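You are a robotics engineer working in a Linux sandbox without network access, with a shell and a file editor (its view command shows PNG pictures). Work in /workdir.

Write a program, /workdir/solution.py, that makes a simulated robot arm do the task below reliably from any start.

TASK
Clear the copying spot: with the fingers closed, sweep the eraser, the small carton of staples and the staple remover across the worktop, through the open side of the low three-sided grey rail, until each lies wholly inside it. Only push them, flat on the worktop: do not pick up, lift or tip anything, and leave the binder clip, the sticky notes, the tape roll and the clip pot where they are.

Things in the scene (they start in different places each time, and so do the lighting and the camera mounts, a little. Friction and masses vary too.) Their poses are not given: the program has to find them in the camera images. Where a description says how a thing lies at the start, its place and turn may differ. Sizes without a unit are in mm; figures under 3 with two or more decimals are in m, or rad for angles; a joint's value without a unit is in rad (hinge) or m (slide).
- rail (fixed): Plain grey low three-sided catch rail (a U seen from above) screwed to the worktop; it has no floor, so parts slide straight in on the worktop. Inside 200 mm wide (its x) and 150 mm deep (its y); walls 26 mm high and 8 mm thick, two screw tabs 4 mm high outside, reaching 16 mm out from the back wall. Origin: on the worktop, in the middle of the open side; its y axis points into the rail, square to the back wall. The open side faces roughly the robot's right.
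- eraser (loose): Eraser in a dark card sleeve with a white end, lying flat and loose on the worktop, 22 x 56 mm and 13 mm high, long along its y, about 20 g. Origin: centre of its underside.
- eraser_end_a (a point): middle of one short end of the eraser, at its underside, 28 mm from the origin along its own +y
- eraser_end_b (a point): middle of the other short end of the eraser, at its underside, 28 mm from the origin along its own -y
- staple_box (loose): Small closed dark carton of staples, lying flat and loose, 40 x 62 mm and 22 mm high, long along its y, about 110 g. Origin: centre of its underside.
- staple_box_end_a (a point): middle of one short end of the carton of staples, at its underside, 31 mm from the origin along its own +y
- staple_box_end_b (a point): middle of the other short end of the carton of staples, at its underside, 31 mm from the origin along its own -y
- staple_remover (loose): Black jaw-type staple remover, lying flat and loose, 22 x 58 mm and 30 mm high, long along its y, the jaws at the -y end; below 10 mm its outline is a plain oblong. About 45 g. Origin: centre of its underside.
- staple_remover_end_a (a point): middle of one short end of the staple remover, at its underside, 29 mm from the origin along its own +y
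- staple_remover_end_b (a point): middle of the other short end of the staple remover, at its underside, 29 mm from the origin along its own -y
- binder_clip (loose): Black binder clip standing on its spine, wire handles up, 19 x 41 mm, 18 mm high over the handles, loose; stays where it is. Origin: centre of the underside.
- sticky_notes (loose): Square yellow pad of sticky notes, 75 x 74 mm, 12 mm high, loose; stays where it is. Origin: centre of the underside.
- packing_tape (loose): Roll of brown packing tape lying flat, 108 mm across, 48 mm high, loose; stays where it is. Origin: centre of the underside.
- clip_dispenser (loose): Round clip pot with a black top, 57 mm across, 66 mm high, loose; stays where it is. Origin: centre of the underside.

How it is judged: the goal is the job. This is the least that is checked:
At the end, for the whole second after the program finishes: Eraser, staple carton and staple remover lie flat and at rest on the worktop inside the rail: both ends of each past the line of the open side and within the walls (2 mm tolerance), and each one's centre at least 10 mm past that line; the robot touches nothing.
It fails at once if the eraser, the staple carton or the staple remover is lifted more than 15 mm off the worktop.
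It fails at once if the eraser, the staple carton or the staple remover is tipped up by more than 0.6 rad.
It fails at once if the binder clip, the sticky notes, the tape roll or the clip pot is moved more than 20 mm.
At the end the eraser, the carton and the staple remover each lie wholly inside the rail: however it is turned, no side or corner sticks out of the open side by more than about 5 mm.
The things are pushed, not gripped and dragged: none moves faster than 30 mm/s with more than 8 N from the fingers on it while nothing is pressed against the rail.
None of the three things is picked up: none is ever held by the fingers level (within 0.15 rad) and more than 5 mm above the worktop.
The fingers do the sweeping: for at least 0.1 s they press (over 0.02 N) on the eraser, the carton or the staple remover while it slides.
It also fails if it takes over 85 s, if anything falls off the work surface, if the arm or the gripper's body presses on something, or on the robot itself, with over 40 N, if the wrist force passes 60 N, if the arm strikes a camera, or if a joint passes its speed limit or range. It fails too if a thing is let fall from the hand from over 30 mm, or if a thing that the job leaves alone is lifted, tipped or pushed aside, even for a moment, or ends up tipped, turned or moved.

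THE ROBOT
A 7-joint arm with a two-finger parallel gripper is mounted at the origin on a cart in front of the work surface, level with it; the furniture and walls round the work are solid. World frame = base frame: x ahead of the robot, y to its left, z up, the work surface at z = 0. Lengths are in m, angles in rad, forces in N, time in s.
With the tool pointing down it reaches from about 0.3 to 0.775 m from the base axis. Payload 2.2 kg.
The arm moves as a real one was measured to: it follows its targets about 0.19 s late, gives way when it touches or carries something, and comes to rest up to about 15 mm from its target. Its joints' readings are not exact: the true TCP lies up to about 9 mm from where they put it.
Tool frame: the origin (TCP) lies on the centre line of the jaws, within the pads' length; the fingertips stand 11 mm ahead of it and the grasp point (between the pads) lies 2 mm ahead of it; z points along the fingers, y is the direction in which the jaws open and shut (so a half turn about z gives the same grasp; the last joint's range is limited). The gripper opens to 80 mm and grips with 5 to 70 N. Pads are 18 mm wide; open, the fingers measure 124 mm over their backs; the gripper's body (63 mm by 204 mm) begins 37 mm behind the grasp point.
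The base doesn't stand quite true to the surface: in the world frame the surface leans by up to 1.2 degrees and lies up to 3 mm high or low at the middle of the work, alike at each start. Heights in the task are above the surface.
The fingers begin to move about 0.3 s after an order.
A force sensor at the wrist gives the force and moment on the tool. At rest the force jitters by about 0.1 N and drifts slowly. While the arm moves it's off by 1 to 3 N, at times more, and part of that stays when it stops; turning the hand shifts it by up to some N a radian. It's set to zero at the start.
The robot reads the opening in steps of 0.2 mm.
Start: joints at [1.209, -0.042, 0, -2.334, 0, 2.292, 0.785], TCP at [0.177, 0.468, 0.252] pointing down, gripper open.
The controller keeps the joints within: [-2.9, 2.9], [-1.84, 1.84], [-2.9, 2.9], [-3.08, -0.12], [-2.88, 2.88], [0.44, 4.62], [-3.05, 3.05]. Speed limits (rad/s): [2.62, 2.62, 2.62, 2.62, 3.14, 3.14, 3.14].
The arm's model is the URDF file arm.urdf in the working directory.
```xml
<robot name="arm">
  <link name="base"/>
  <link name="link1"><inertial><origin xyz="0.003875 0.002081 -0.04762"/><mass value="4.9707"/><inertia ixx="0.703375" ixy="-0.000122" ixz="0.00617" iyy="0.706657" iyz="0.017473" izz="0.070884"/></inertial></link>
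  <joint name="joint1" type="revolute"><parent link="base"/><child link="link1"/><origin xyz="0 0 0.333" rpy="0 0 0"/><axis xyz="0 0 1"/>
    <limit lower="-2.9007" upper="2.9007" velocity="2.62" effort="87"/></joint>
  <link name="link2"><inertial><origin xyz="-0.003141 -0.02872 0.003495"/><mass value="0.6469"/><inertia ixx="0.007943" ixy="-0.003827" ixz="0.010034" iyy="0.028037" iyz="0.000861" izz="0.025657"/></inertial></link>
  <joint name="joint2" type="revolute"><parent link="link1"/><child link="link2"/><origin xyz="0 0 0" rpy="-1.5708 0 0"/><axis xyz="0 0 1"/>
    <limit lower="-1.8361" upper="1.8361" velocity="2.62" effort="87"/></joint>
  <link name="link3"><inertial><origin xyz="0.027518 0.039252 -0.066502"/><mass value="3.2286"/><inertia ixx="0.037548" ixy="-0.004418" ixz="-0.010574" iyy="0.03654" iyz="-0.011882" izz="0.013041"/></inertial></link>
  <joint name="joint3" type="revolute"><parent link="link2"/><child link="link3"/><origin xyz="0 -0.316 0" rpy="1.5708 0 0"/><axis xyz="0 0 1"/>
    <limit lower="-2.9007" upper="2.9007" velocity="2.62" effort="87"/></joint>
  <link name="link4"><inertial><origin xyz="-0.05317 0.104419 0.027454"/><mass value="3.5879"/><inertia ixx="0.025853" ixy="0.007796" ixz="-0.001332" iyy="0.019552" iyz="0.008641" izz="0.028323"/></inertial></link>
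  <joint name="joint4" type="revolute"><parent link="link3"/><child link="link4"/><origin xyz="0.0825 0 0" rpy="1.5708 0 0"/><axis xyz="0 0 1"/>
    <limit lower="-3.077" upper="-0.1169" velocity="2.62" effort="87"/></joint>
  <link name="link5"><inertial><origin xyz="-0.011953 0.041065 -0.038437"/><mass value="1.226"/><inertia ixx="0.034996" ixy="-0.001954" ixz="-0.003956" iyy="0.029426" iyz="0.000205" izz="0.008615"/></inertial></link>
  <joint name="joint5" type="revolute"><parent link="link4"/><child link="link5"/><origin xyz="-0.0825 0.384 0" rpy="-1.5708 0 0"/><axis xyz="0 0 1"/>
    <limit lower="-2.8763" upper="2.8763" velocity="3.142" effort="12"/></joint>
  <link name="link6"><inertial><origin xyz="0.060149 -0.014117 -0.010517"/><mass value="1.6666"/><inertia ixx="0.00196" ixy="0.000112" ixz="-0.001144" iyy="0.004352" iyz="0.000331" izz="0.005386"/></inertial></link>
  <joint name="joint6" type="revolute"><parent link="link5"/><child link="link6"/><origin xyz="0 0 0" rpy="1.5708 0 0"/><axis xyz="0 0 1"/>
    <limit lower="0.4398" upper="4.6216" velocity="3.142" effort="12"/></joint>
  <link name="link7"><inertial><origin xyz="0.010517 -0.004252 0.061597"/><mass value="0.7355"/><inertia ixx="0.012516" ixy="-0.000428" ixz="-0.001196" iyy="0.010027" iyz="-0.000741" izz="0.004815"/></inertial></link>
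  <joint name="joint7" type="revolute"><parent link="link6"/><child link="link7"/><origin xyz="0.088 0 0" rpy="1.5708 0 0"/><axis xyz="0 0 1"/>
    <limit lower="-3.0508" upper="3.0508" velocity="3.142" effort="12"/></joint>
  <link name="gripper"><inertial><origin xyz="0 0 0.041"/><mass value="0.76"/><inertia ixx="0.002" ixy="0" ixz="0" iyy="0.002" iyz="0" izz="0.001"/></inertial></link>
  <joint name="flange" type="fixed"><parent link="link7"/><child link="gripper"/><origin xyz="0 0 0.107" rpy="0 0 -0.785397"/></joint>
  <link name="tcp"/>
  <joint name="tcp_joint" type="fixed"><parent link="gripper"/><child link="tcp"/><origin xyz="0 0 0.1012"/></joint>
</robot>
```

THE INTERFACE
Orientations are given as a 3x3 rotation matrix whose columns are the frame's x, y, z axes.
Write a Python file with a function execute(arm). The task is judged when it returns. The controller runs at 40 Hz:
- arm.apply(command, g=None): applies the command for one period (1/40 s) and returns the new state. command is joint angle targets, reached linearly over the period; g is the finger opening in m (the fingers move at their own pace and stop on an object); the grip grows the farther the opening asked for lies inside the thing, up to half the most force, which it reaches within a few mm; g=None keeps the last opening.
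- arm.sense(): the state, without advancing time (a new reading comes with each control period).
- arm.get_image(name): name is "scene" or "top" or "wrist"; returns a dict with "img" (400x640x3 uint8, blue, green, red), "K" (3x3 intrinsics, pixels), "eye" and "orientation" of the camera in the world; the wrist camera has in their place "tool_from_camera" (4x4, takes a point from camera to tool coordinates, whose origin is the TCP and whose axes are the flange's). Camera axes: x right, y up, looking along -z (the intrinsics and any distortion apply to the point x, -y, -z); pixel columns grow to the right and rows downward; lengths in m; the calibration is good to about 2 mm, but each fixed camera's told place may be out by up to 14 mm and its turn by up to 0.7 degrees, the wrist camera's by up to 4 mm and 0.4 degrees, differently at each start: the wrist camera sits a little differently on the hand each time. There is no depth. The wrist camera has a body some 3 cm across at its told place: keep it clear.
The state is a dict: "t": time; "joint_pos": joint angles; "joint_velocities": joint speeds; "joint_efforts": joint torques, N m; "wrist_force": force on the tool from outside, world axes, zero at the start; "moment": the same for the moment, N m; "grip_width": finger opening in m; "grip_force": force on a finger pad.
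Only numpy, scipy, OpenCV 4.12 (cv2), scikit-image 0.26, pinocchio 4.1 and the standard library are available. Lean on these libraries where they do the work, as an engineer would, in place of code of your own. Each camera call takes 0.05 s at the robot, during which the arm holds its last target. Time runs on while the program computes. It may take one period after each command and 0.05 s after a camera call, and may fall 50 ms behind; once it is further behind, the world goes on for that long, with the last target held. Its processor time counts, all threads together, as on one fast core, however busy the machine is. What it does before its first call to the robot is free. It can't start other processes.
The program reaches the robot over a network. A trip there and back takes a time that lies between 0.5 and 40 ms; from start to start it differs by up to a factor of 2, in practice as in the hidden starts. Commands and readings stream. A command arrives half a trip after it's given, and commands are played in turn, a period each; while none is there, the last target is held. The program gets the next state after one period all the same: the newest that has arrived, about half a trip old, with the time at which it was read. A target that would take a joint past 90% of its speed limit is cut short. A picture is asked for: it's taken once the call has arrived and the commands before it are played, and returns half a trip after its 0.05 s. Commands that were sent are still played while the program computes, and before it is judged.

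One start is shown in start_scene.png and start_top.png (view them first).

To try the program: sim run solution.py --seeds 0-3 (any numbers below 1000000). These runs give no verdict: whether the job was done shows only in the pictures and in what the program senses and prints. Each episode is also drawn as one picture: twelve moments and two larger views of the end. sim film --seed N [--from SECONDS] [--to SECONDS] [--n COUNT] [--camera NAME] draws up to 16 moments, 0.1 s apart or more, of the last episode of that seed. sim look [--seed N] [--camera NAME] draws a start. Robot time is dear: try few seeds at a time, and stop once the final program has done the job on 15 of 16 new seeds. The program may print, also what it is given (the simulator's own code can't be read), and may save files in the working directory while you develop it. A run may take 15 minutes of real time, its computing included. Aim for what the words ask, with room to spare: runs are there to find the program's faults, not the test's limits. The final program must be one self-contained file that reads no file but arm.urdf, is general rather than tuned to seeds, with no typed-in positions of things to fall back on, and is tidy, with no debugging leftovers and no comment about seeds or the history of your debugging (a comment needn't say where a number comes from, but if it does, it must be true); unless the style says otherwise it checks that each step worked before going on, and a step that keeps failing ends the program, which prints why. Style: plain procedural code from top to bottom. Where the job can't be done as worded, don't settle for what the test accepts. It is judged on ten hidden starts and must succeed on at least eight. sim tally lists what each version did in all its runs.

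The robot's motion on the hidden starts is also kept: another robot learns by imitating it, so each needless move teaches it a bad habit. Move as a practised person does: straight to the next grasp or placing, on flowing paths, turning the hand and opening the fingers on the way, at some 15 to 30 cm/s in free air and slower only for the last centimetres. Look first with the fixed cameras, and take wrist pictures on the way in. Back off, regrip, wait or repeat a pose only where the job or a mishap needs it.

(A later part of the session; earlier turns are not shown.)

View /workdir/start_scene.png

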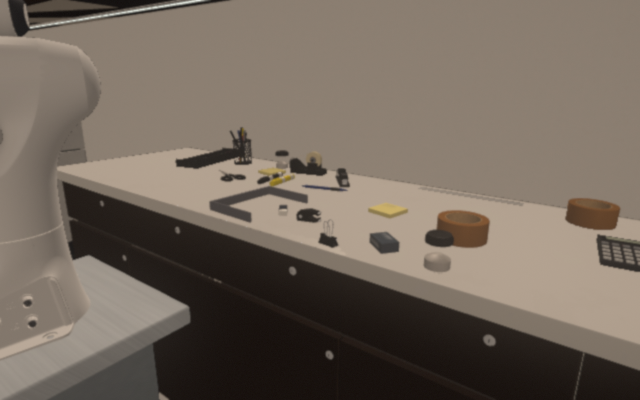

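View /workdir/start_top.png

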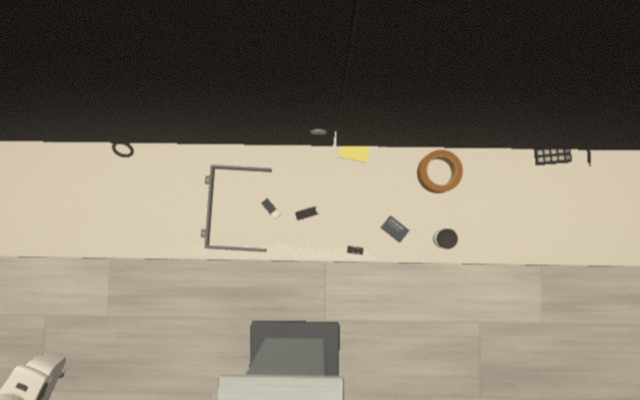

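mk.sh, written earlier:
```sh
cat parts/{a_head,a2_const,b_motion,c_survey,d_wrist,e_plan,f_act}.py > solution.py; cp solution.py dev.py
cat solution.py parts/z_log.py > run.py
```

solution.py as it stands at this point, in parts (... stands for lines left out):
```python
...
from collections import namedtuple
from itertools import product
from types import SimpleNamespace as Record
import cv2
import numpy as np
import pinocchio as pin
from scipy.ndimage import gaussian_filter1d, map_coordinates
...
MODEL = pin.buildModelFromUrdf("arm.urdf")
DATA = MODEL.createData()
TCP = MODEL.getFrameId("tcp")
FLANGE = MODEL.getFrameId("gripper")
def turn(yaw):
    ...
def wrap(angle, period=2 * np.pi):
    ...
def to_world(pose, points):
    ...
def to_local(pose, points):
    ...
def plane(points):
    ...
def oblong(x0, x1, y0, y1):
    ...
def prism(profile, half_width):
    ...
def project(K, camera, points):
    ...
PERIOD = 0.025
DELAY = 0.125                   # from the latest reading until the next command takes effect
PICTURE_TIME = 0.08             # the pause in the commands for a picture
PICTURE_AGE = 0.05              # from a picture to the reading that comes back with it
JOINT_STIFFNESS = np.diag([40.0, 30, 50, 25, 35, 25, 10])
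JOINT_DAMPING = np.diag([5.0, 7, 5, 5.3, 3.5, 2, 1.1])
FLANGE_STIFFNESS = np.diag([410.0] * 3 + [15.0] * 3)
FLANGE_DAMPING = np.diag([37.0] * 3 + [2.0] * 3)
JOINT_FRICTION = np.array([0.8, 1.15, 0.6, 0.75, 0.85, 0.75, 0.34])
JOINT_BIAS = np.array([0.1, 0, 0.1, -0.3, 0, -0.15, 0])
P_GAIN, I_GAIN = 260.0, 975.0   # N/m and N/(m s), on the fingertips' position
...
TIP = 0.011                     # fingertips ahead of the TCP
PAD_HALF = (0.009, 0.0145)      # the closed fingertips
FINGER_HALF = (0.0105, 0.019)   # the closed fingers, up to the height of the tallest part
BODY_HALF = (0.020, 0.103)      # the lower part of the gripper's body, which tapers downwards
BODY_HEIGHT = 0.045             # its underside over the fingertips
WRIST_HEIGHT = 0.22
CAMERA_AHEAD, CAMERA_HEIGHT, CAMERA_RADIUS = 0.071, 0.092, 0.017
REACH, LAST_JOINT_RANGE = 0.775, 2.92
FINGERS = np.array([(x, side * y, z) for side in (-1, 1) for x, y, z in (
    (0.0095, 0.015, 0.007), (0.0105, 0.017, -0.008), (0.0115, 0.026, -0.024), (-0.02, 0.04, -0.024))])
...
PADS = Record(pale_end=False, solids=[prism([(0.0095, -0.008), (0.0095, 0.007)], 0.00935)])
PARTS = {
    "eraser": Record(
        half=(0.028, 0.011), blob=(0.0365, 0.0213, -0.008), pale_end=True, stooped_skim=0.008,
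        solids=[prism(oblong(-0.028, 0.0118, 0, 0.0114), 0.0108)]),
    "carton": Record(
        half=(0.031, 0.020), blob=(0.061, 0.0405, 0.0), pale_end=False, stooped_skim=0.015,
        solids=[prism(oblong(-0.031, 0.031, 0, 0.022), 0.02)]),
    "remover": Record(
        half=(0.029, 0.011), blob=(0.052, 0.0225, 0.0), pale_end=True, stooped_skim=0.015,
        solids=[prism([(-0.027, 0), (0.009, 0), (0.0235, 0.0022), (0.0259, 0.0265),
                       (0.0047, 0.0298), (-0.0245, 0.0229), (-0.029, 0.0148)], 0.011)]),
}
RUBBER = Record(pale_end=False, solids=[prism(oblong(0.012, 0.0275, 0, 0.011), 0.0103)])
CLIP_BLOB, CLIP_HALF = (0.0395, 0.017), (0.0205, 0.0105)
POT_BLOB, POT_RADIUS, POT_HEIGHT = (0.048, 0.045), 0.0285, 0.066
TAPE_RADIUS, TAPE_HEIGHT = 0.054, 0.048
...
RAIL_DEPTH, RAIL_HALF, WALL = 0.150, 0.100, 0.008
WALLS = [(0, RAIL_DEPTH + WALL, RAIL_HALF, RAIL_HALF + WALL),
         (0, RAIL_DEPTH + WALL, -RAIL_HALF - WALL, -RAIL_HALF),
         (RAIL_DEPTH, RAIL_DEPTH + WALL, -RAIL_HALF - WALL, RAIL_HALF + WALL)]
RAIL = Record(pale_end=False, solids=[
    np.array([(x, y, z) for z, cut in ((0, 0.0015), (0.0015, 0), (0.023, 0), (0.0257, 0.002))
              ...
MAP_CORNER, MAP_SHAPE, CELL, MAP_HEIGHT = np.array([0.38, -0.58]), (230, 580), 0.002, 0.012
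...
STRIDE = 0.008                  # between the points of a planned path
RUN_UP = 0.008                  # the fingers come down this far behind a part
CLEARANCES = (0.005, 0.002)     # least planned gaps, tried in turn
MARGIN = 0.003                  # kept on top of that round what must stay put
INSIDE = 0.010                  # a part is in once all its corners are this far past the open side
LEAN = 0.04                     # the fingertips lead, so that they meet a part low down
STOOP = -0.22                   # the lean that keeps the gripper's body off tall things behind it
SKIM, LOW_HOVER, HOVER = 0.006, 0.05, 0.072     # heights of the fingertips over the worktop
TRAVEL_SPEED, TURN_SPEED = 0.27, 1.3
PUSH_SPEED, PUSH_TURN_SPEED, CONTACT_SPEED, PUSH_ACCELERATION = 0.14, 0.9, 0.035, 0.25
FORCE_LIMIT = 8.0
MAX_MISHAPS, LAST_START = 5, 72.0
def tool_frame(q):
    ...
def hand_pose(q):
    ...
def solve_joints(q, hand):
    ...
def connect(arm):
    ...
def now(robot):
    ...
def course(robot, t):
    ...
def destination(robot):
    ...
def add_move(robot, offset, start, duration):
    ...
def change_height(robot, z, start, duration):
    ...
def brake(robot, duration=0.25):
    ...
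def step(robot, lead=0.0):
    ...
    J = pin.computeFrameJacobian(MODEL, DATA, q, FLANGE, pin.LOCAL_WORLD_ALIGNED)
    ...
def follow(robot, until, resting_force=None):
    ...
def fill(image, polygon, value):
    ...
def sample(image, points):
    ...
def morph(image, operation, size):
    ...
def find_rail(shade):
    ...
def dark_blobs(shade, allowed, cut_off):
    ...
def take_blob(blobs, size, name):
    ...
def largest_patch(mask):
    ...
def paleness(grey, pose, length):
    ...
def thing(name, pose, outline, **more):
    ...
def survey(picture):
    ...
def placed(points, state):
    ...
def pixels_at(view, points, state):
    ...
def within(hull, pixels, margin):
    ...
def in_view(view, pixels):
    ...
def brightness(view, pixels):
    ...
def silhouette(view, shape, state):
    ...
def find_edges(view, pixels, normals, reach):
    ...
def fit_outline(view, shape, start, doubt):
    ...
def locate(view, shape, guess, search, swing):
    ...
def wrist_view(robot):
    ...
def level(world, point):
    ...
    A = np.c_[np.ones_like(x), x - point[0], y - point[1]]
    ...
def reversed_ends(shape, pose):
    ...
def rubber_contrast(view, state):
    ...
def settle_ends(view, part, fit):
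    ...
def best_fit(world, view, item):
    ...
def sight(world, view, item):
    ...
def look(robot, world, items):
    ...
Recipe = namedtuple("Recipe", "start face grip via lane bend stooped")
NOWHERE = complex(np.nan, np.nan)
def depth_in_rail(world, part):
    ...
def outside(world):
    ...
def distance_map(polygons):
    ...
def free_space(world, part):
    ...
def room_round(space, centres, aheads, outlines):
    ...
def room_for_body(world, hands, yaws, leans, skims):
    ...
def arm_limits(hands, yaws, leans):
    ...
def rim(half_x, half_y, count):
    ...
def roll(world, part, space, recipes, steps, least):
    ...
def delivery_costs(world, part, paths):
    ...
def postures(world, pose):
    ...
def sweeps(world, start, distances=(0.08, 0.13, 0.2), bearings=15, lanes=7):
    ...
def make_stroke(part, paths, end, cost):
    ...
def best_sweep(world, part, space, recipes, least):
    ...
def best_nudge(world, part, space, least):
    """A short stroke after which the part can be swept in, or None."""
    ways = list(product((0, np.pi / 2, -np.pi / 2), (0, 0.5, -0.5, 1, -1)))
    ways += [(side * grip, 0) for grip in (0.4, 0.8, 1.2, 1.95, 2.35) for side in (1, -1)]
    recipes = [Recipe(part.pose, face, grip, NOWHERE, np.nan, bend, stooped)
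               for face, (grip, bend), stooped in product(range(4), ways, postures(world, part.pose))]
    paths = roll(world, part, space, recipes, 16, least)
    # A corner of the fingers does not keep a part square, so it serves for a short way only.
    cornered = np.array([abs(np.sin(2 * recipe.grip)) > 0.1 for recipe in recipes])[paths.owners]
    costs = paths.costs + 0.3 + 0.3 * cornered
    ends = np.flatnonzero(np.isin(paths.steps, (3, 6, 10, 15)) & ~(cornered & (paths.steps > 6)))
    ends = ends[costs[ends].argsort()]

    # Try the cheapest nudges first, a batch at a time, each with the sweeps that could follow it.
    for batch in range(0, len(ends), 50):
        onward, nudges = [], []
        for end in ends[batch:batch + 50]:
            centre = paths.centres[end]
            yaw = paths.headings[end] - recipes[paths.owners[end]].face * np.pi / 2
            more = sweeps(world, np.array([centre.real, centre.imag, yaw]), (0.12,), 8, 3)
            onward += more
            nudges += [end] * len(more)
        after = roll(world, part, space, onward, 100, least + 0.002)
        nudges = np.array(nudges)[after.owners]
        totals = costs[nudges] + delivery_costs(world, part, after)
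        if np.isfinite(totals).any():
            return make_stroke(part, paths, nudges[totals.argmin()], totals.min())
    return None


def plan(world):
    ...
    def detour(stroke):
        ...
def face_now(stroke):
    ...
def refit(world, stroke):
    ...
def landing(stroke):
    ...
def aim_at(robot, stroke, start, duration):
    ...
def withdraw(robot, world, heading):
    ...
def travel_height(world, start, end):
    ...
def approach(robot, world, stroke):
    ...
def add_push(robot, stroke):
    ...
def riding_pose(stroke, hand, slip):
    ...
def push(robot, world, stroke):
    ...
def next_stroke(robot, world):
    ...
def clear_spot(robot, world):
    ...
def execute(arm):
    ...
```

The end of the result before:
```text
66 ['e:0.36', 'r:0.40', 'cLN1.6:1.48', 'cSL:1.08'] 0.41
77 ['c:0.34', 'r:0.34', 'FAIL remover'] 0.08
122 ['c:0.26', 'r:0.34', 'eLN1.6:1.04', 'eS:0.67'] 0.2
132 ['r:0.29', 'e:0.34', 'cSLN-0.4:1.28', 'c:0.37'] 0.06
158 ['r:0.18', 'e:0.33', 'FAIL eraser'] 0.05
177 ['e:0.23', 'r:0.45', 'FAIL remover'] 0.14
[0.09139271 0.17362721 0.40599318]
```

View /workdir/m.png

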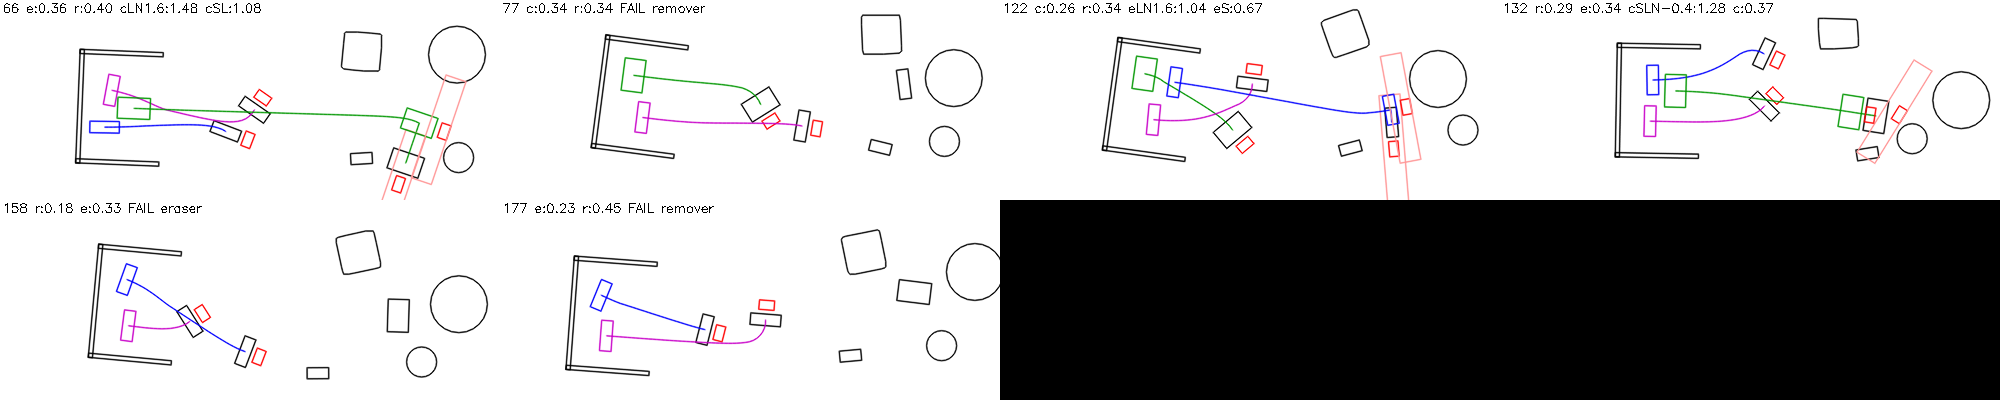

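```bash
cd /workdir; sed -i 's/for grip in (0.4, 0.8, 1.2, 1.95, 2.35) for/for grip in (0.2, 0.4, 0.6, 0.8, 1.2, 1.95, 2.35) for/' solution.py; bash mk.sh; OMP_NUM_THREADS=1 python3 t4.py | grep -E "L|!!|^\[|N.*N"
cp run.py ex4.py; cat >> ex4.py <<'E'
_land=landing; _sw=survey
def landing(s):
    p=_land(s); n=len(LOG['strokes'])
    if G.get('s')==0: p[:2]+=turn(p[2])@[0,.019]
    if G.get('s')==2: p[:2]+=turn(p[2])@[.017,0]
    return p
E
rm data/run*.pkl; sim run ex4.py --seeds 10-10; python3 chk.py 0; python3 an.py 0 >/dev/null
```

View /workdir/m2.png

View /workdir/m.png

```text
66 ['e:0.36', 'r:0.40', 'cLN1.6:1.48', 'cSL:1.08'] 0.44
77 ['c:0.34', 'r:0.34', 'FAIL remover'] 0.13
122 ['c:0.26', 'r:0.34', 'eLN1.6:1.04', 'eS:0.67'] 0.21
132 ['r:0.29', 'e:0.34', 'cSLN-0.4:1.28', 'c:0.37'] 0.09
158 ['r:0.18', 'e:0.33', 'FAIL eraser'] 0.09
177 ['e:0.23', 'r:0.45', 'FAIL remover'] 0.16
[0.11877357 0.20447851 0.47608435]
seed 10: ran (27.77 s, 0.24 s of it while the program computed)
  peaks (forces smoothed over 0.04 s; joint_speed as a share of its limit): {'wrist_N': 17.85, 'joint_speed': 0.4}
  printed:
    At 5.6 s the remover slipped off the fingers.
    At 13.1 s the hand met resistance.
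    The eraser, the carton and the staple remover lie inside the rail.
    log 0 [('remover', 1, '', 0.0, 0.24, 3.4), ('remover', 1, '', 0.0, 0.18, 6.7), ('eraser', 1, '', 0.0, 0.31, 11.2), ('eraser', 1, '', 0.0, 0.3, 14.2), ('carton', 3, '', 0.0, 0.56, 20.2)] depth [0.072, 0.022, 0.083]
seed 10 drawn, picture: /workdir/pics/film_12_10.png
1 run
0 moved mm pot/tape/clip/notes 0.0(1.00) 0.0(1.00) 0.1(1.00) 0.0(1.00) | tip 5.3..7.7 slip mm,deg [18.9  1.4] match>0.80 unseen 0 F 25.2 err 10.2 rail True ['the remover slipped off the fingers', 'the hand met resistance']
```

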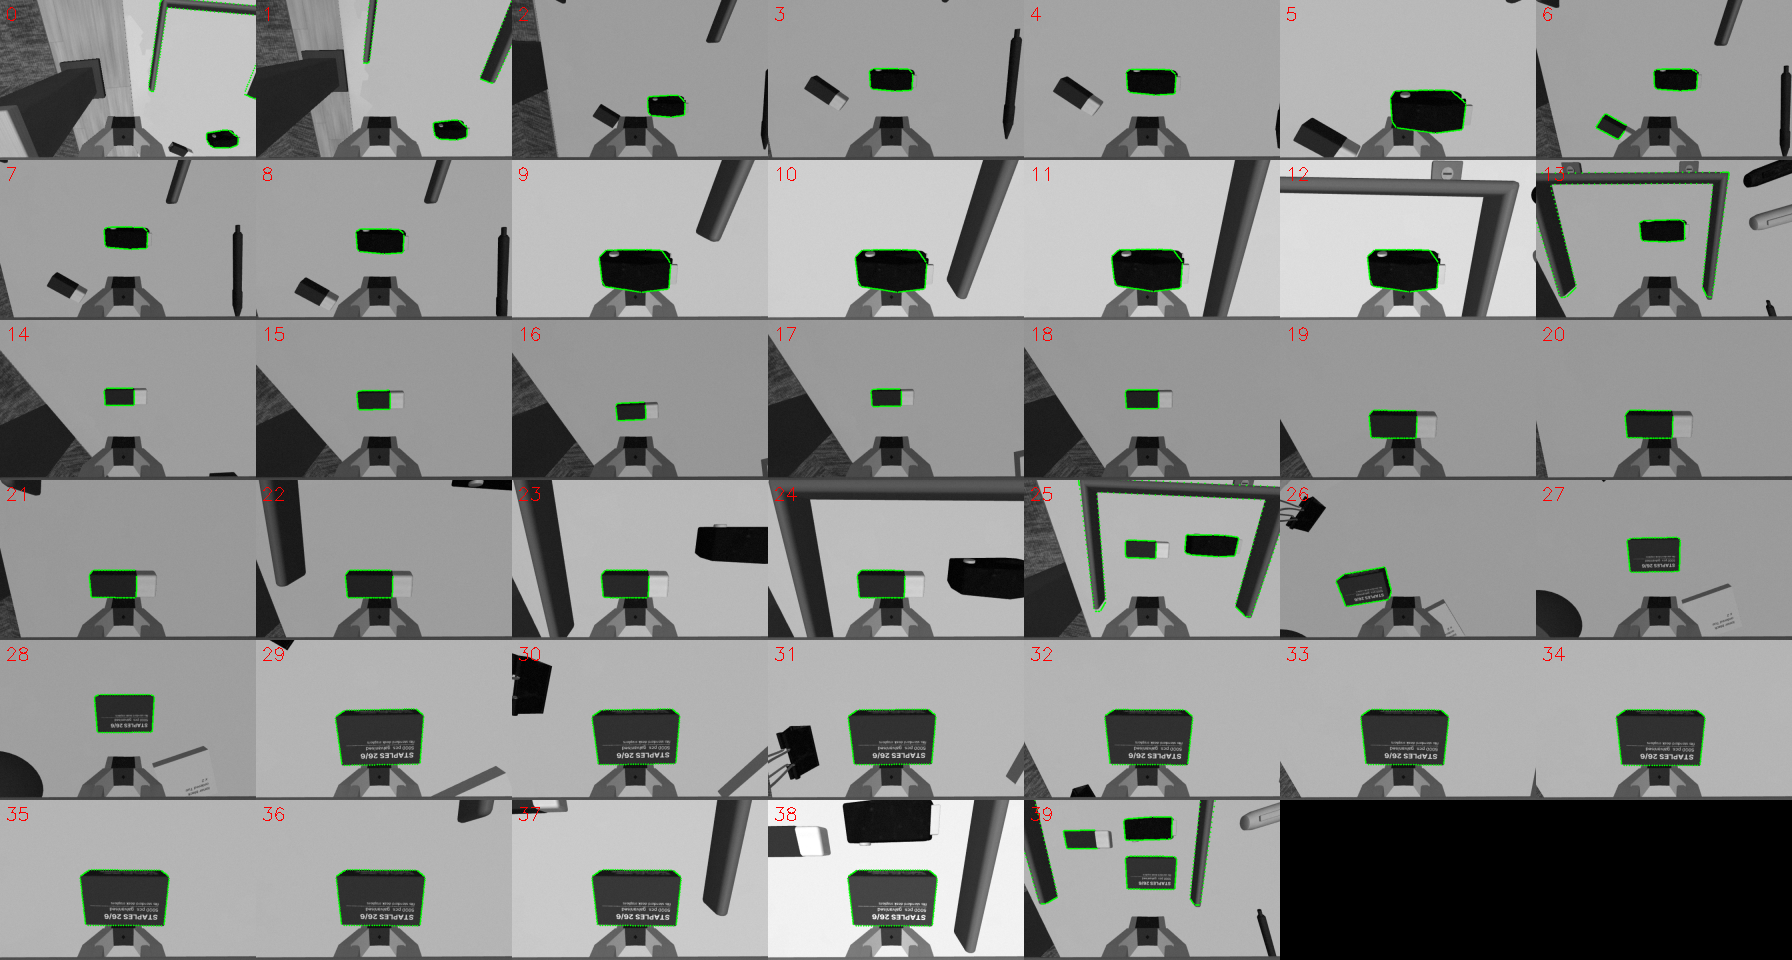

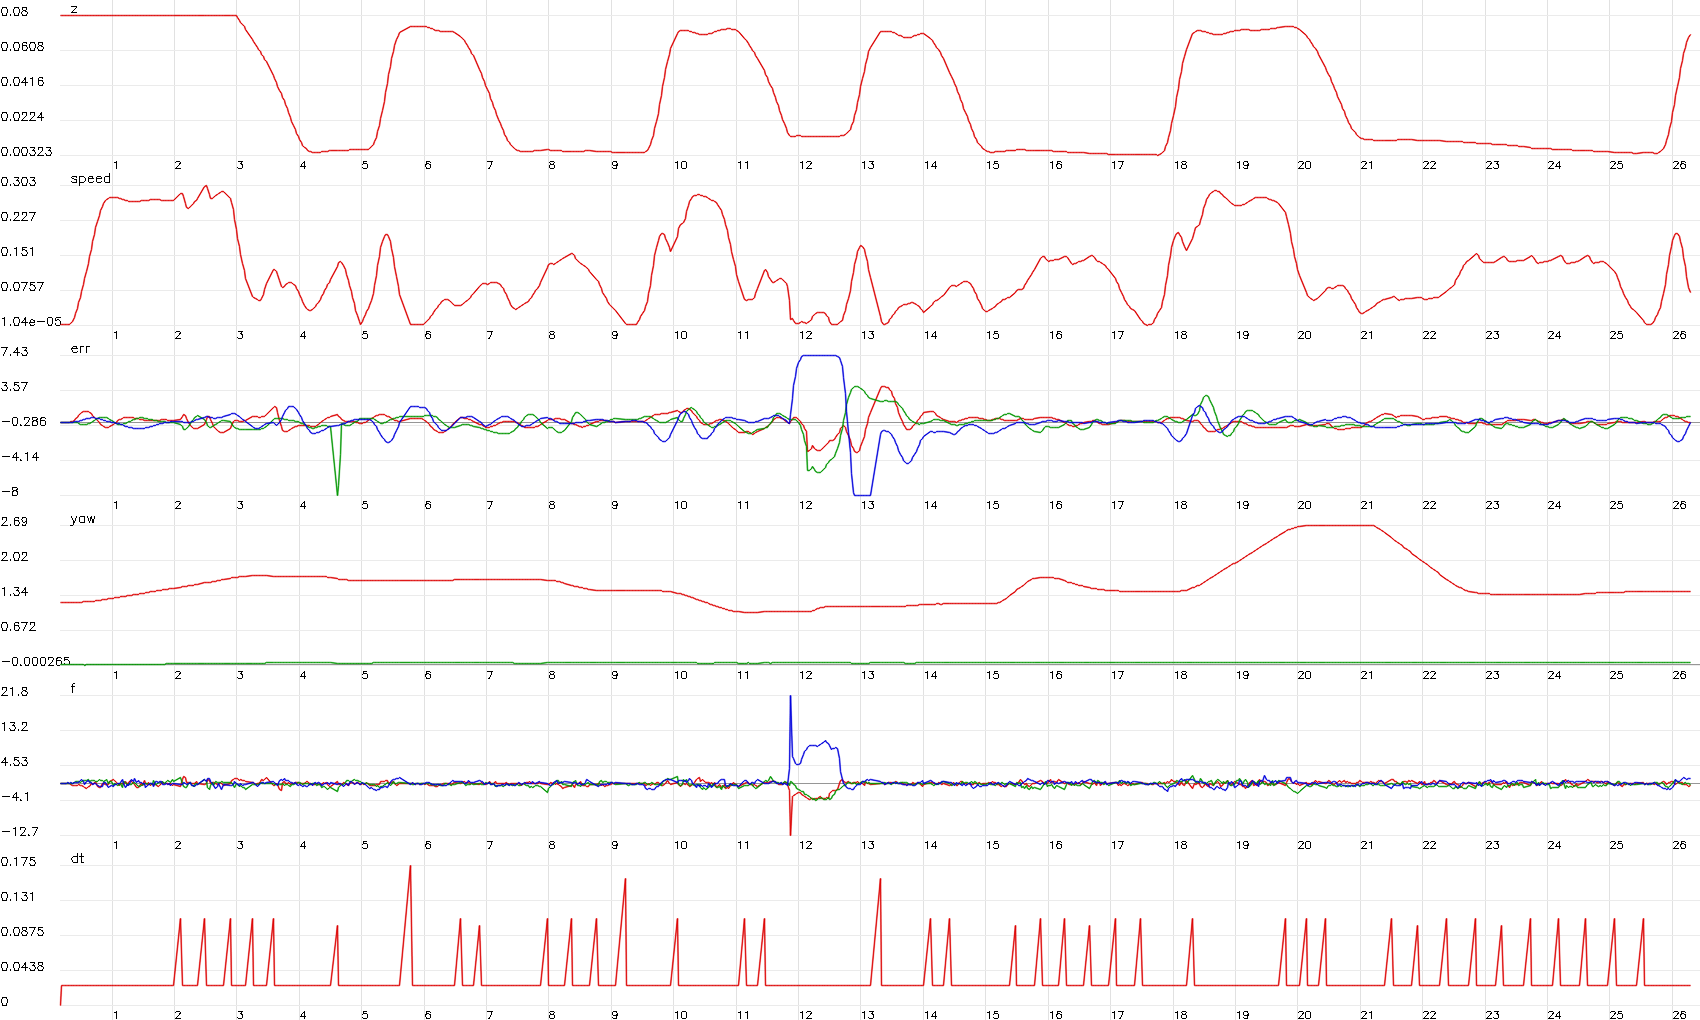

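```bash
cd /workdir && sed -n 1,520p solution.py
```

```bash
cd /workdir && sed -n 520,1100p solution.py
```

```bash
cd /workdir && cat mk.sh parts/z_log.py chk.py; sim tally
```

```text
"""Sweep the eraser, the carton of staples and the staple remover into the rail.

The top camera maps the worktop. Each part is then pushed with the flat front of the closed
fingers, along a curve gentle enough for it to stay square on them. The wrist camera corrects
the map on the way in, gives the worktop's height, and watches the part while it slides.

A thing's pose is (x, y, yaw) in the robot's frame. The hand's pose is (x, y, z, yaw, lean), taken
at the middle of the fingertips: yaw is the direction of the tool's x axis, and with a positive
lean the fingertips are ahead of the wrist in that direction.
"""
from collections import namedtuple
from itertools import product
from types import SimpleNamespace as Record

import cv2
import numpy as np
import pinocchio as pin
from scipy.ndimage import gaussian_filter1d, map_coordinates

cv2.setNumThreads(1)
MODEL = pin.buildModelFromUrdf("arm.urdf")
DATA = MODEL.createData()
TCP = MODEL.getFrameId("tcp")
FLANGE = MODEL.getFrameId("gripper")


# ---------------------------------------------------------------- geometry

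def turn(yaw):
    return np.array([[np.cos(yaw), -np.sin(yaw)], [np.sin(yaw), np.cos(yaw)]])


def wrap(angle, period=2 * np.pi):
    return (angle + period / 2) % period - period / 2


def to_world(pose, points):
    return points @ turn(pose[2]).T + pose[:2]


def to_local(pose, points):
    return (points - pose[:2]) @ turn(pose[2])


def plane(points):
    """The x and y of points or poses, as complex numbers."""
    return points[..., 0] + 1j * points[..., 1]


def oblong(x0, x1, y0, y1):
    return np.array([[x0, y0], [x1, y0], [x1, y1], [x0, y1]])


def prism(profile, half_width):
    """The corners of a side profile (x, z) drawn out along y."""
    return np.array([(x, y, z) for x, z in profile for y in (-half_width, half_width)])


def project(K, camera, points):
    """Pixels of points, for a camera at the 4x4 pose given."""
    local = (points - camera[:3, 3]) @ camera[:3, :3]
    return K[:2, 2] + np.diag(K)[:2] * local[..., :2] * [1, -1] / -local[..., 2:]


# ---------------------------------------------------------------- constants

# The arm's servo, as fitted to a recorded motion, and the feedback put round it.
PERIOD = 0.025
DELAY = 0.125                   # from the latest reading until the next command takes effect
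PICTURE_TIME = 0.08             # the pause in the commands for a picture
PICTURE_AGE = 0.05              # from a picture to the reading that comes back with it
JOINT_STIFFNESS = np.diag([40.0, 30, 50, 25, 35, 25, 10])
JOINT_DAMPING = np.diag([5.0, 7, 5, 5.3, 3.5, 2, 1.1])
FLANGE_STIFFNESS = np.diag([410.0] * 3 + [15.0] * 3)
FLANGE_DAMPING = np.diag([37.0] * 3 + [2.0] * 3)
JOINT_FRICTION = np.array([0.8, 1.15, 0.6, 0.75, 0.85, 0.75, 0.34])
JOINT_BIAS = np.array([0.1, 0, 0.1, -0.3, 0, -0.15, 0])
P_GAIN, I_GAIN = 260.0, 975.0   # N/m and N/(m s), on the fingertips' position

# The hand. Halves are along the tool's x and y.
TIP = 0.011                     # fingertips ahead of the TCP
PAD_HALF = (0.009, 0.0145)      # the closed fingertips
FINGER_HALF = (0.0105, 0.019)   # the closed fingers, up to the height of the tallest part
BODY_HALF = (0.020, 0.103)      # the lower part of the gripper's body, which tapers downwards
BODY_HEIGHT = 0.045             # its underside over the fingertips
WRIST_HEIGHT = 0.22
CAMERA_AHEAD, CAMERA_HEIGHT, CAMERA_RADIUS = 0.071, 0.092, 0.017
REACH, LAST_JOINT_RANGE = 0.775, 2.92
FINGERS = np.array([(x, side * y, z) for side in (-1, 1) for x, y, z in (
    (0.0095, 0.015, 0.007), (0.0105, 0.017, -0.008), (0.0115, 0.026, -0.024), (-0.02, 0.04, -0.024))])

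# A shape's solids are what shows dark in the wrist pictures. A part's x axis runs along it,
# towards its pale end if it has one (the eraser's rubber, the remover's jaws). `blob` is the
# length, width and x offset of its dark patch in the top picture.
PADS = Record(pale_end=False, solids=[prism([(0.0095, -0.008), (0.0095, 0.007)], 0.00935)])
PARTS = {
    "eraser": Record(
        half=(0.028, 0.011), blob=(0.0365, 0.0213, -0.008), pale_end=True, stooped_skim=0.008,
        solids=[prism(oblong(-0.028, 0.0118, 0, 0.0114), 0.0108)]),
    "carton": Record(
        half=(0.031, 0.020), blob=(0.061, 0.0405, 0.0), pale_end=False, stooped_skim=0.015,
        solids=[prism(oblong(-0.031, 0.031, 0, 0.022), 0.02)]),
    "remover": Record(
        half=(0.029, 0.011), blob=(0.052, 0.0225, 0.0), pale_end=True, stooped_skim=0.015,
        solids=[prism([(-0.027, 0), (0.009, 0), (0.0235, 0.0022), (0.0259, 0.0265),
                       (0.0047, 0.0298), (-0.0245, 0.0229), (-0.029, 0.0148)], 0.011)]),
}
RUBBER = Record(pale_end=False, solids=[prism(oblong(0.012, 0.0275, 0, 0.011), 0.0103)])
CLIP_BLOB, CLIP_HALF = (0.0395, 0.017), (0.0205, 0.0105)
POT_BLOB, POT_RADIUS, POT_HEIGHT = (0.048, 0.045), 0.0285, 0.066
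TAPE_RADIUS, TAPE_HEIGHT = 0.054, 0.048

# The rail's x axis points into it from the middle of its open side. Its walls' edges are rounded.
RAIL_DEPTH, RAIL_HALF, WALL = 0.150, 0.100, 0.008
WALLS = [(0, RAIL_DEPTH + WALL, RAIL_HALF, RAIL_HALF + WALL),
         (0, RAIL_DEPTH + WALL, -RAIL_HALF - WALL, -RAIL_HALF),
         (RAIL_DEPTH, RAIL_DEPTH + WALL, -RAIL_HALF - WALL, RAIL_HALF + WALL)]
RAIL = Record(pale_end=False, solids=[
    np.array([(x, y, z) for z, cut in ((0, 0.0015), (0.0015, 0), (0.023, 0), (0.0257, 0.002))
              for x, y in oblong(x0 + cut, x1 - cut, y0 + cut, y1 - cut)])
    for x0, x1, y0, y1 in WALLS])

# The map covers the space in front of the robot; its rows run along x.
MAP_CORNER, MAP_SHAPE, CELL, MAP_HEIGHT = np.array([0.38, -0.58]), (230, 580), 0.002, 0.012

# The work.
STRIDE = 0.008                  # between the points of a planned path
RUN_UP = 0.008                  # the fingers come down this far behind a part
CLEARANCES = (0.005, 0.002)     # least planned gaps, tried in turn
MARGIN = 0.003                  # kept on top of that round what must stay put
INSIDE = 0.010                  # a part is in once all its corners are this far past the open side
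LEAN = 0.04                     # the fingertips lead, so that they meet a part low down
STOOP = -0.22                   # the lean that keeps the gripper's body off tall things behind it
SKIM, LOW_HOVER, HOVER = 0.006, 0.05, 0.072     # heights of the fingertips over the worktop
TRAVEL_SPEED, TURN_SPEED = 0.27, 1.3
PUSH_SPEED, PUSH_TURN_SPEED, CONTACT_SPEED, PUSH_ACCELERATION = 0.14, 0.9, 0.035, 0.25
FORCE_LIMIT = 8.0
MAX_MISHAPS, LAST_START = 5, 72.0


# ---------------------------------------------------------------- moving the arm
# The hand's course is a sum of overlapping moves, each a table of offsets against time.

def tool_frame(q):
    pin.framesForwardKinematics(MODEL, DATA, q)
    return DATA.oMf[TCP].homogeneous.copy()


def hand_pose(q):
    frame = tool_frame(q)
    yaw = np.arctan2(frame[1, 0], frame[0, 0])
    return np.r_[frame[:3, 3] + TIP * frame[:3, 2], yaw, np.arcsin(frame[2, 0])]


def solve_joints(q, hand):
    """Joint angles near q for a hand pose, with the third joint left as it is."""
    rotation = pin.rpy.rpyToMatrix(np.pi, -hand[4], hand[3])
    position = hand[:3] - TIP * rotation[:, 2]
    free = [0, 1, 3, 4, 5, 6]
    q = q.copy()
    for _ in range(3):
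        frame = tool_frame(q)
        error = np.r_[position - frame[:3, 3], pin.log3(rotation @ frame[:3, :3].T)]
        J = pin.computeFrameJacobian(MODEL, DATA, q, TCP, pin.LOCAL_WORLD_ALIGNED)[:, free]
        q[free] += np.linalg.solve(J.T @ J + 1e-5 * np.eye(6), J.T @ error)
    return q


def connect(arm):
    state = arm.sense()
    q = state["joint_pos"].copy()
    return Record(arm=arm, state=state, q=q, origin=hand_pose(q), moves=[], history=[],
                  trim=np.zeros(3), pad_offsets=[])


def now(robot):
    """The time on the hand's course for which the next command is due."""
    return robot.state["t"] + DELAY


def course(robot, t):
    hand = robot.origin.copy()
    for times, offsets in robot.moves:
        hand += [np.interp(t, times, column) for column in offsets.T]
    return hand


def destination(robot):
    return course(robot, np.inf)


def add_move(robot, offset, start, duration):
    """Add a straight move that speeds up and slows down smoothly; return the time it ends."""
    times = np.linspace(0, duration, int(duration / 0.005) + 1)
    ramp = np.minimum(times, duration - times) / min(0.6, duration / 2)
    speed = np.sin(np.pi / 2 * ramp.clip(0, 1)) ** 2
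    robot.moves.append((start + times, np.outer(np.cumsum(speed) / speed.sum(), offset)))
    return start + duration


def change_height(robot, z, start, duration):
    return add_move(robot, [0, 0, z - destination(robot)[2], 0, 0], start, duration)


def brake(robot, duration=0.25):
    """Drop all moves and come smoothly to rest; return the time of standstill."""
    t = now(robot)
    hand = course(robot, t)
    velocity = (hand - course(robot, t - PERIOD)) / PERIOD
    times = np.linspace(-PERIOD, duration, 56)
    robot.origin = hand
    robot.moves = [(t + times, np.outer(times - times.clip(0) ** 2 / (2 * duration), velocity))]
    return t + duration


def step(robot, lead=0.0):
    """Send one command: the course, led by what the servo's lag and friction will take off."""
    t = now(robot)
    while robot.moves and robot.moves[0][0][-1] < t - 2 * PERIOD:
        robot.origin += robot.moves.pop(0)[1][-1]
    before, q, after = [solve_joints(robot.q, course(robot, t + lead + k * PERIOD)) for k in (-1, 0, 1)]
    velocity = (after - before) / (2 * PERIOD)
    acceleration = (after - 2 * q + before) / PERIOD ** 2
    robot.q = q

    robot.history = robot.history[-15:] + [np.r_[t, course(robot, t)[:3]]]
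    times, *columns = np.array(robot.history).T
    due = [np.interp(robot.state["t"], times, column) for column in columns]
    error = np.clip(due - hand_pose(robot.state["joint_pos"])[:3], -0.01, 0.01)
    robot.trim = np.clip(robot.trim + I_GAIN * PERIOD * error, -8, 8)

    J = pin.computeFrameJacobian(MODEL, DATA, q, FLANGE, pin.LOCAL_WORLD_ALIGNED)
    torque = ((JOINT_DAMPING + J.T @ FLANGE_DAMPING @ J) @ velocity
              + pin.rnea(MODEL, DATA, q, velocity, acceleration)
              - pin.computeGeneralizedGravity(MODEL, DATA, q)
              + JOINT_FRICTION * np.tanh(velocity / 0.008) + JOINT_BIAS
              + J[:3].T @ (robot.trim + P_GAIN * error))
    target = q + np.linalg.solve(JOINT_STIFFNESS + J.T @ FLANGE_STIFFNESS @ J, torque)
    robot.state = robot.arm.apply(target, 0.0)


def follow(robot, until, resting_force=None):
    """Run the course up to a time. Given a resting force, return False early on meeting resistance."""
    pressed = 0
    while now(robot) < until:
        step(robot)
        if resting_force is not None:
            force = np.linalg.norm(robot.state["wrist_force"] - resting_force)
            pressed = pressed + 1 if force > FORCE_LIMIT else 0
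            if pressed == 2:
                return False
    return True


# ---------------------------------------------------------------- the top camera

def fill(image, polygon, value):
    cells = ((polygon - MAP_CORNER) / CELL)[:, ::-1]
    cv2.fillPoly(image, [np.round(cells * 16).astype(np.int32)], value, shift=4)


def sample(image, points):
    cells = np.moveaxis((points - MAP_CORNER) / CELL, -1, 0)
    return map_coordinates(image, cells, order=1, mode="nearest")


def morph(image, operation, size):
    return cv2.morphologyEx(image, operation, np.ones((size, size)))


def find_rail(shade):
    """The pose at which the rail's walls lie best along thin dark lines."""
    ridge = cv2.GaussianBlur(morph(np.clip(1 - shade, 0, 0.3), cv2.MORPH_TOPHAT, 9), (0, 0), 1.5)
    side, back = RAIL_HALF + WALL / 2, RAIL_DEPTH   # the back wall is darkest on its inner face
    line = np.vstack([np.linspace((0, side), (back, side), 25),
                      np.linspace((0, -side), (back, -side), 25),
                      np.linspace((back, -side), (back, side), 25)])
    padded = np.pad(ridge, 120)
    best_score, best = 0.07, None
    for yaw in np.pi / 2 + np.linspace(-0.6, 0.6, 31):
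        cells = np.round(line @ turn(yaw).T / CELL).astype(int) + 120
        score = sum(padded[i:i + MAP_SHAPE[0]:2, j:j + MAP_SHAPE[1]:2] for i, j in cells) / len(line)
        if score.max() > best_score:
            cell = 2 * np.array(np.unravel_index(score.argmax(), score.shape))
            best_score, best = score.max(), np.r_[MAP_CORNER + cell * CELL, yaw]
    if best is None:
        raise RuntimeError("the top camera does not show the rail")
    shifts = np.linspace(-0.004, 0.004, 9)
    poses = best + np.array(list(product(shifts, shifts, np.linspace(-0.03, 0.03, 11))))
    points = np.array([to_world(pose, line) for pose in poses])
    return poses[sample(ridge, points).sum(axis=1).argmax()]


def dark_blobs(shade, allowed, cut_off):
    """Pose and size of each dark patch that shows whole."""
    _, labels, stats, _ = cv2.connectedComponentsWithStats(np.uint8((shade < 0.72) & allowed))
    blobs = []
    for label in np.flatnonzero(stats[1:, cv2.CC_STAT_AREA] > 80) + 1:
        patch = labels == label
        if cut_off[patch].any():
            continue
        patch &= shade < (1 + np.percentile(shade[patch], 35)) / 2
        points = MAP_CORNER + CELL * np.argwhere(patch)
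        spread, axes = np.linalg.eigh(np.cov(points.T))
        blobs.append(Record(pose=np.r_[points.mean(axis=0), np.arctan2(axes[1, 1], axes[0, 1])],
                            size=np.sqrt(12 * np.abs(spread[::-1]))))
    return blobs


def take_blob(blobs, size, name):
    misfits = [np.hypot(*((blob.size - size) / size)) for blob in blobs]
    if not blobs or min(misfits) > 0.2:
        raise RuntimeError(f"the top camera does not show the {name}")
    return blobs.pop(int(np.argmin(misfits))).pose


def largest_patch(mask):
    count, labels, stats, _ = cv2.connectedComponentsWithStats(np.uint8(mask))
    label = 1 + stats[1:, cv2.CC_STAT_AREA].argmax() if count > 1 else -1
    return np.float32(MAP_CORNER + CELL * np.argwhere(labels == label))


def paleness(grey, pose, length):
    """How much brighter than its surroundings it is just past the +x end of a dark patch."""
    patch = np.array(list(product(length / 2 + np.linspace(0.005, 0.013, 5), (-0.005, 0, 0.005))))
    around = [sample(grey, to_world(pose, patch + offset)).mean()
              for offset in ((0.02, 0), (0, 0.02), (0, -0.02))]
    return sample(grey, to_world(pose, patch)).mean() / max(around)


def thing(name, pose, outline, **more):
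    """`doubt` is that of the wrist camera's fix, `anchor` the shift from the map that fix showed."""
    return Record(name=name, pose=np.array(pose), mapped=np.array(pose), outline=outline,
                  doubt=None, anchor=None, moved=False, end_unsure=name in ("eraser", "remover"), **more)


def survey(picture):
    """Find the rail, the parts and the things to keep clear of in the top picture."""
    eye, camera = np.array(picture["eye"]), np.eye(4)
    camera[:3, :3], camera[:3, 3] = picture["orientation"], eye
    grid = MAP_CORNER + CELL * np.stack(np.indices(MAP_SHAPE), axis=-1)
    pixels = project(picture["K"], camera, np.dstack([grid, np.full(MAP_SHAPE, MAP_HEIGHT)]))
    colour = np.float32(cv2.remap(picture["img"], np.float32(pixels), None, cv2.INTER_LINEAR))
    grey = colour.mean(axis=2)
    shade = grey / np.maximum(morph(cv2.blur(grey, (3, 3)), cv2.MORPH_CLOSE, 41), 1)
    tint = colour / np.median(colour[grey > np.percentile(grey, 60)], axis=0)
    blue, green, red = cv2.split(cv2.blur(tint, (3, 3)))
    warm, orange = blue < 0.82 * red, red - green > 0.3 * (red - blue)

    # A dark cupboard hides the back of the worktop.
    bright = morph(np.uint8(grey > 0.6 * np.percentile(grey, 70)), cv2.MORPH_OPEN, 11)
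    shown = morph(np.pad(bright, 40), cv2.MORPH_CLOSE, 71)[40:-40, 40:-40] > 0
    back = np.median(np.where(shown, grid[..., 0], 0).max(axis=0))
    cut_off = (morph(np.uint8(shown), cv2.MORPH_ERODE, 3) == 0) & (grid[..., 0] > back - 0.03)

    rail = thing("rail", find_rail(np.where(shown, shade, 1)), oblong(0, *WALLS[2][1:]), shape=RAIL)
    brown = largest_patch(shown & warm & orange)
    if len(brown) < 300:
        raise RuntimeError("the top camera does not show the tape roll")
    tape = np.array(cv2.minEnclosingCircle(brown)[0])
    allowed = np.uint8(shown & (np.linalg.norm(grid - tape, axis=2) > TAPE_RADIUS + 0.004))
    for wall in WALLS:
        fill(allowed, to_world(rail.pose, oblong(*(wall + 0.004 * np.array([-1, 1, -1, 1])))), 0)
    blobs = [blob for blob in dark_blobs(shade, allowed > 0, cut_off)
             if to_local(rail.pose, blob.pose[:2])[0] < RAIL_DEPTH]

    square = oblong(-1, 1, -1, 1)
    parts = []
    for name, shape in PARTS.items():
        pose = take_blob(blobs, shape.blob[:2], name)
        pose = max(pose, pose + [0, 0, np.pi], key=lambda end: paleness(grey, end, shape.blob[0]))
        pose[:2] = to_world(pose, np.array([-shape.blob[2], 0]))
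        parts.append(thing(name, pose, square * shape.half, shape=shape))

    # What must stay put. Tall things show shifted away from the camera.
    circle = np.array([turn(angle)[:, 0] for angle in np.arange(24) * np.pi / 12])
    pot = take_blob(blobs, POT_BLOB, "clip pot")[:2]
    tall = []
    for name, centre, seen_at, radius, height in (
            ("clip pot", pot, POT_HEIGHT - 0.01, POT_RADIUS, POT_HEIGHT),
            ("tape roll", tape, TAPE_HEIGHT / 2, TAPE_RADIUS, TAPE_HEIGHT)):
        centre = eye[:2] + (centre - eye[:2]) * (eye[2] - seen_at) / (eye[2] - MAP_HEIGHT)
        tall.append(thing(name, [*centre, 0], radius * circle, radius=radius, height=height))
    others = tall + [thing("binder clip", take_blob(blobs, CLIP_BLOB, "binder clip"), square * CLIP_HALF)]
    yellow = largest_patch(shown & warm & ~orange & (shade > 0.6))
    if len(yellow) > 20:
        middle = yellow.mean(axis=0)
        others.append(thing("sticky notes", [*middle, 0], cv2.convexHull(yellow)[:, 0] - middle))

    # The worktop is known from the foremost thing on it to the cupboard; both count from the rail.
    front = min(to_world(item.pose, item.outline)[:, 0].min() for item in [rail] + parts + others)
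    return Record(rail=rail, parts=parts, others=others, tall=tall, heights=[],
                  front=front - rail.pose[0], back=back - rail.pose[0])


# ---------------------------------------------------------------- the wrist camera
# A shape is fitted to a picture by its state: (x, y, yaw, height of the worktop under it).

def placed(points, state):
    return np.c_[to_world(state, points[:, :2]), points[:, 2] + state[3]]


def pixels_at(view, points, state):
    return project(view.K, view.camera, placed(points, state))


def within(hull, pixels, margin):
    edges = np.roll(hull, -1, axis=0) - hull
    normals = edges[:, ::-1] * [1, -1] / np.linalg.norm(edges, axis=1, keepdims=True)
    return (pixels @ normals.T - (hull * normals).sum(axis=1) < margin).all(axis=-1)


def in_view(view, pixels):
    framed = ((pixels > 4) & (pixels < np.array(view.grey.shape[::-1]) - 5)).all(axis=-1)
    return framed if view.fingers is None else framed & ~within(view.fingers, pixels, 4)


def brightness(view, pixels):
    return cv2.remap(view.grey, np.float32(pixels), None, cv2.INTER_LINEAR, None, cv2.BORDER_REPLICATE)


def silhouette(view, shape, state):
    """Points along a shape's outline as the camera sees it, and the outward normals there."""
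    hulls, points, normals = [], [], []
    for corners in shape.solids:
        pixels = pixels_at(view, corners, state)
        order = cv2.convexHull(np.float32(pixels), returnPoints=False)[:, 0]
        hulls.append(pixels[order])
        for a, b in zip(order, np.roll(order, -1)):
            at_end = min(corners[a, 0], corners[b, 0]) > corners[:, 0].max() - 0.002
            low = min(corners[a, 2], corners[b, 2]) < corners[:, 2].max() / 2
            if shape.pale_end and at_end and low:
                continue
            edge = pixels[b] - pixels[a]
            count = int(min(np.linalg.norm(edge) / 3, 30))
            points.append(np.linspace(corners[a], corners[b], count + 2)[1:-1])
            normals.append(np.tile([edge[1], -edge[0]] / np.linalg.norm(edge), (count, 1)))
    points, normals = np.vstack(points), np.vstack(normals)
    beyond = pixels_at(view, points, state) + 2 * normals
    outer = ~np.any([within(hull, beyond, 0) for hull in hulls], axis=0)
    return points[outer], normals[outer]


def find_edges(view, pixels, normals, reach):
    """How far along each normal the picture steps from dark to light, and whether it does."""
    steps = np.arange(-reach - 3, reach + 4.0)
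    profiles = brightness(view, pixels[:, None] + steps[:, None] * normals[:, None])
    strength = (profiles[:, 5:-1] - profiles[:, 1:-5]) * (1 - 0.3 * np.abs(steps[3:-3]) / reach)
    best = strength.argmax(axis=1) + 3
    rows = np.arange(len(pixels))
    near = best[:, None] + np.arange(-3, 3)
    weights = np.diff(profiles, axis=1)[rows[:, None], near].clip(0) + 1e-6
    offsets = (weights * (steps[near] + 0.5)).sum(axis=1) / weights.sum(axis=1)
    dark, light = profiles[rows, best - 3], profiles[rows, best + 3]
    return offsets, (dark < 0.85 * light) & (light > 0.7 * np.median(light))


def fit_outline(view, shape, start, doubt):
    """Adjust a state until the shape's outline lies on the picture's edges."""
    state = start.copy()
    for reach in (9, 5, 3):
        points, normals = silhouette(view, shape, state)
        pixels = pixels_at(view, points, state)
        seen = in_view(view, pixels)
        if seen.sum() < 20:
            return None
        points, normals, pixels = points[seen], normals[seen], pixels[seen]
        offsets, found = find_edges(view, pixels, normals, reach)
        J = np.array([((pixels_at(view, points, state + shift) - pixels) * normals).sum(axis=1) / 1e-5
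                      for shift in 1e-5 * np.eye(4)]).T
        misfit = offsets
        for _ in range(4):
            weights = 0.5 * found / (1 + (4 * misfit / reach) ** 2)
            information = J.T @ (weights[:, None] * J) + np.diag(doubt ** -2.0)
            change = np.linalg.solve(information, J.T @ (weights * offsets) + (start - state) / doubt ** 2)
            misfit = offsets - J @ change
        state += change
    return Record(state=state, doubt=np.sqrt(np.diag(np.linalg.inv(information))), shown=seen.mean(),
                  match=np.mean(found * np.exp(-0.5 * (misfit / 1.2) ** 2)))


def locate(view, shape, guess, search, swing):
    """Fit a shape within `search` (m) and `swing` (rad) of a guessed state."""
    depths = (view.camera[:3, 3] - placed(np.vstack(shape.solids), guess)) @ view.camera[:3, 2]
    if depths.min() < 0.02:
        return None
    grid = np.linspace(-search, search, 2 * min(int(search / 0.002), 8) + 1)
    shifts = np.array(list(product(grid, grid, [0])))
    turns = int(swing / 0.15)
    best_score, best = 0, None
    for yaw in 0.15 * np.arange(-turns, turns + 1):
        state = guess + [0, 0, yaw, 0]
        points, normals = silhouette(view, shape, state)
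        if len(points) < 20:
            continue
        every = len(points) // 50 + 1
        pixels = project(view.K, view.camera, placed(points[::every], state) + shifts[:, None])
        seen = in_view(view, pixels)
        light, dark = [brightness(view, pixels + side * normals[::every]) for side in (5, -4)]
        contrast = np.clip(1 - dark / (light + 1), -0.4, 0.4)
        score = (seen * contrast).sum(axis=1) / np.sqrt(seen.sum(axis=1) + 10)
        if score.max() > best_score:
            best_score, best = score.max(), state + np.r_[shifts[score.argmax()], 0]
    if best is None:
        return None
    return fit_outline(view, shape, best, np.array([0.01, 0.01, 0.01 + swing, 0.006]))


def wrist_view(robot):
    """Take a wrist picture without stopping."""
    step(robot, lead=PICTURE_TIME / 2)
    before = robot.state
    picture = robot.arm.get_image("wrist")
    robot.state = after = robot.arm.sense()
    span = max(after["t"] - before["t"], PICTURE_AGE)
    change = after["joint_pos"] - before["joint_pos"]
    q = after["joint_pos"] - change * PICTURE_AGE / span
    view = Record(grey=np.float32(cv2.cvtColor(picture["img"], cv2.COLOR_BGR2GRAY)), K=picture["K"],
                  camera=np.array(picture["tool_from_camera"]), fingers=None, hand=hand_pose(q))
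    view.speed = np.linalg.norm(hand_pose(q + change)[:3] - view.hand[:3]) / span
```

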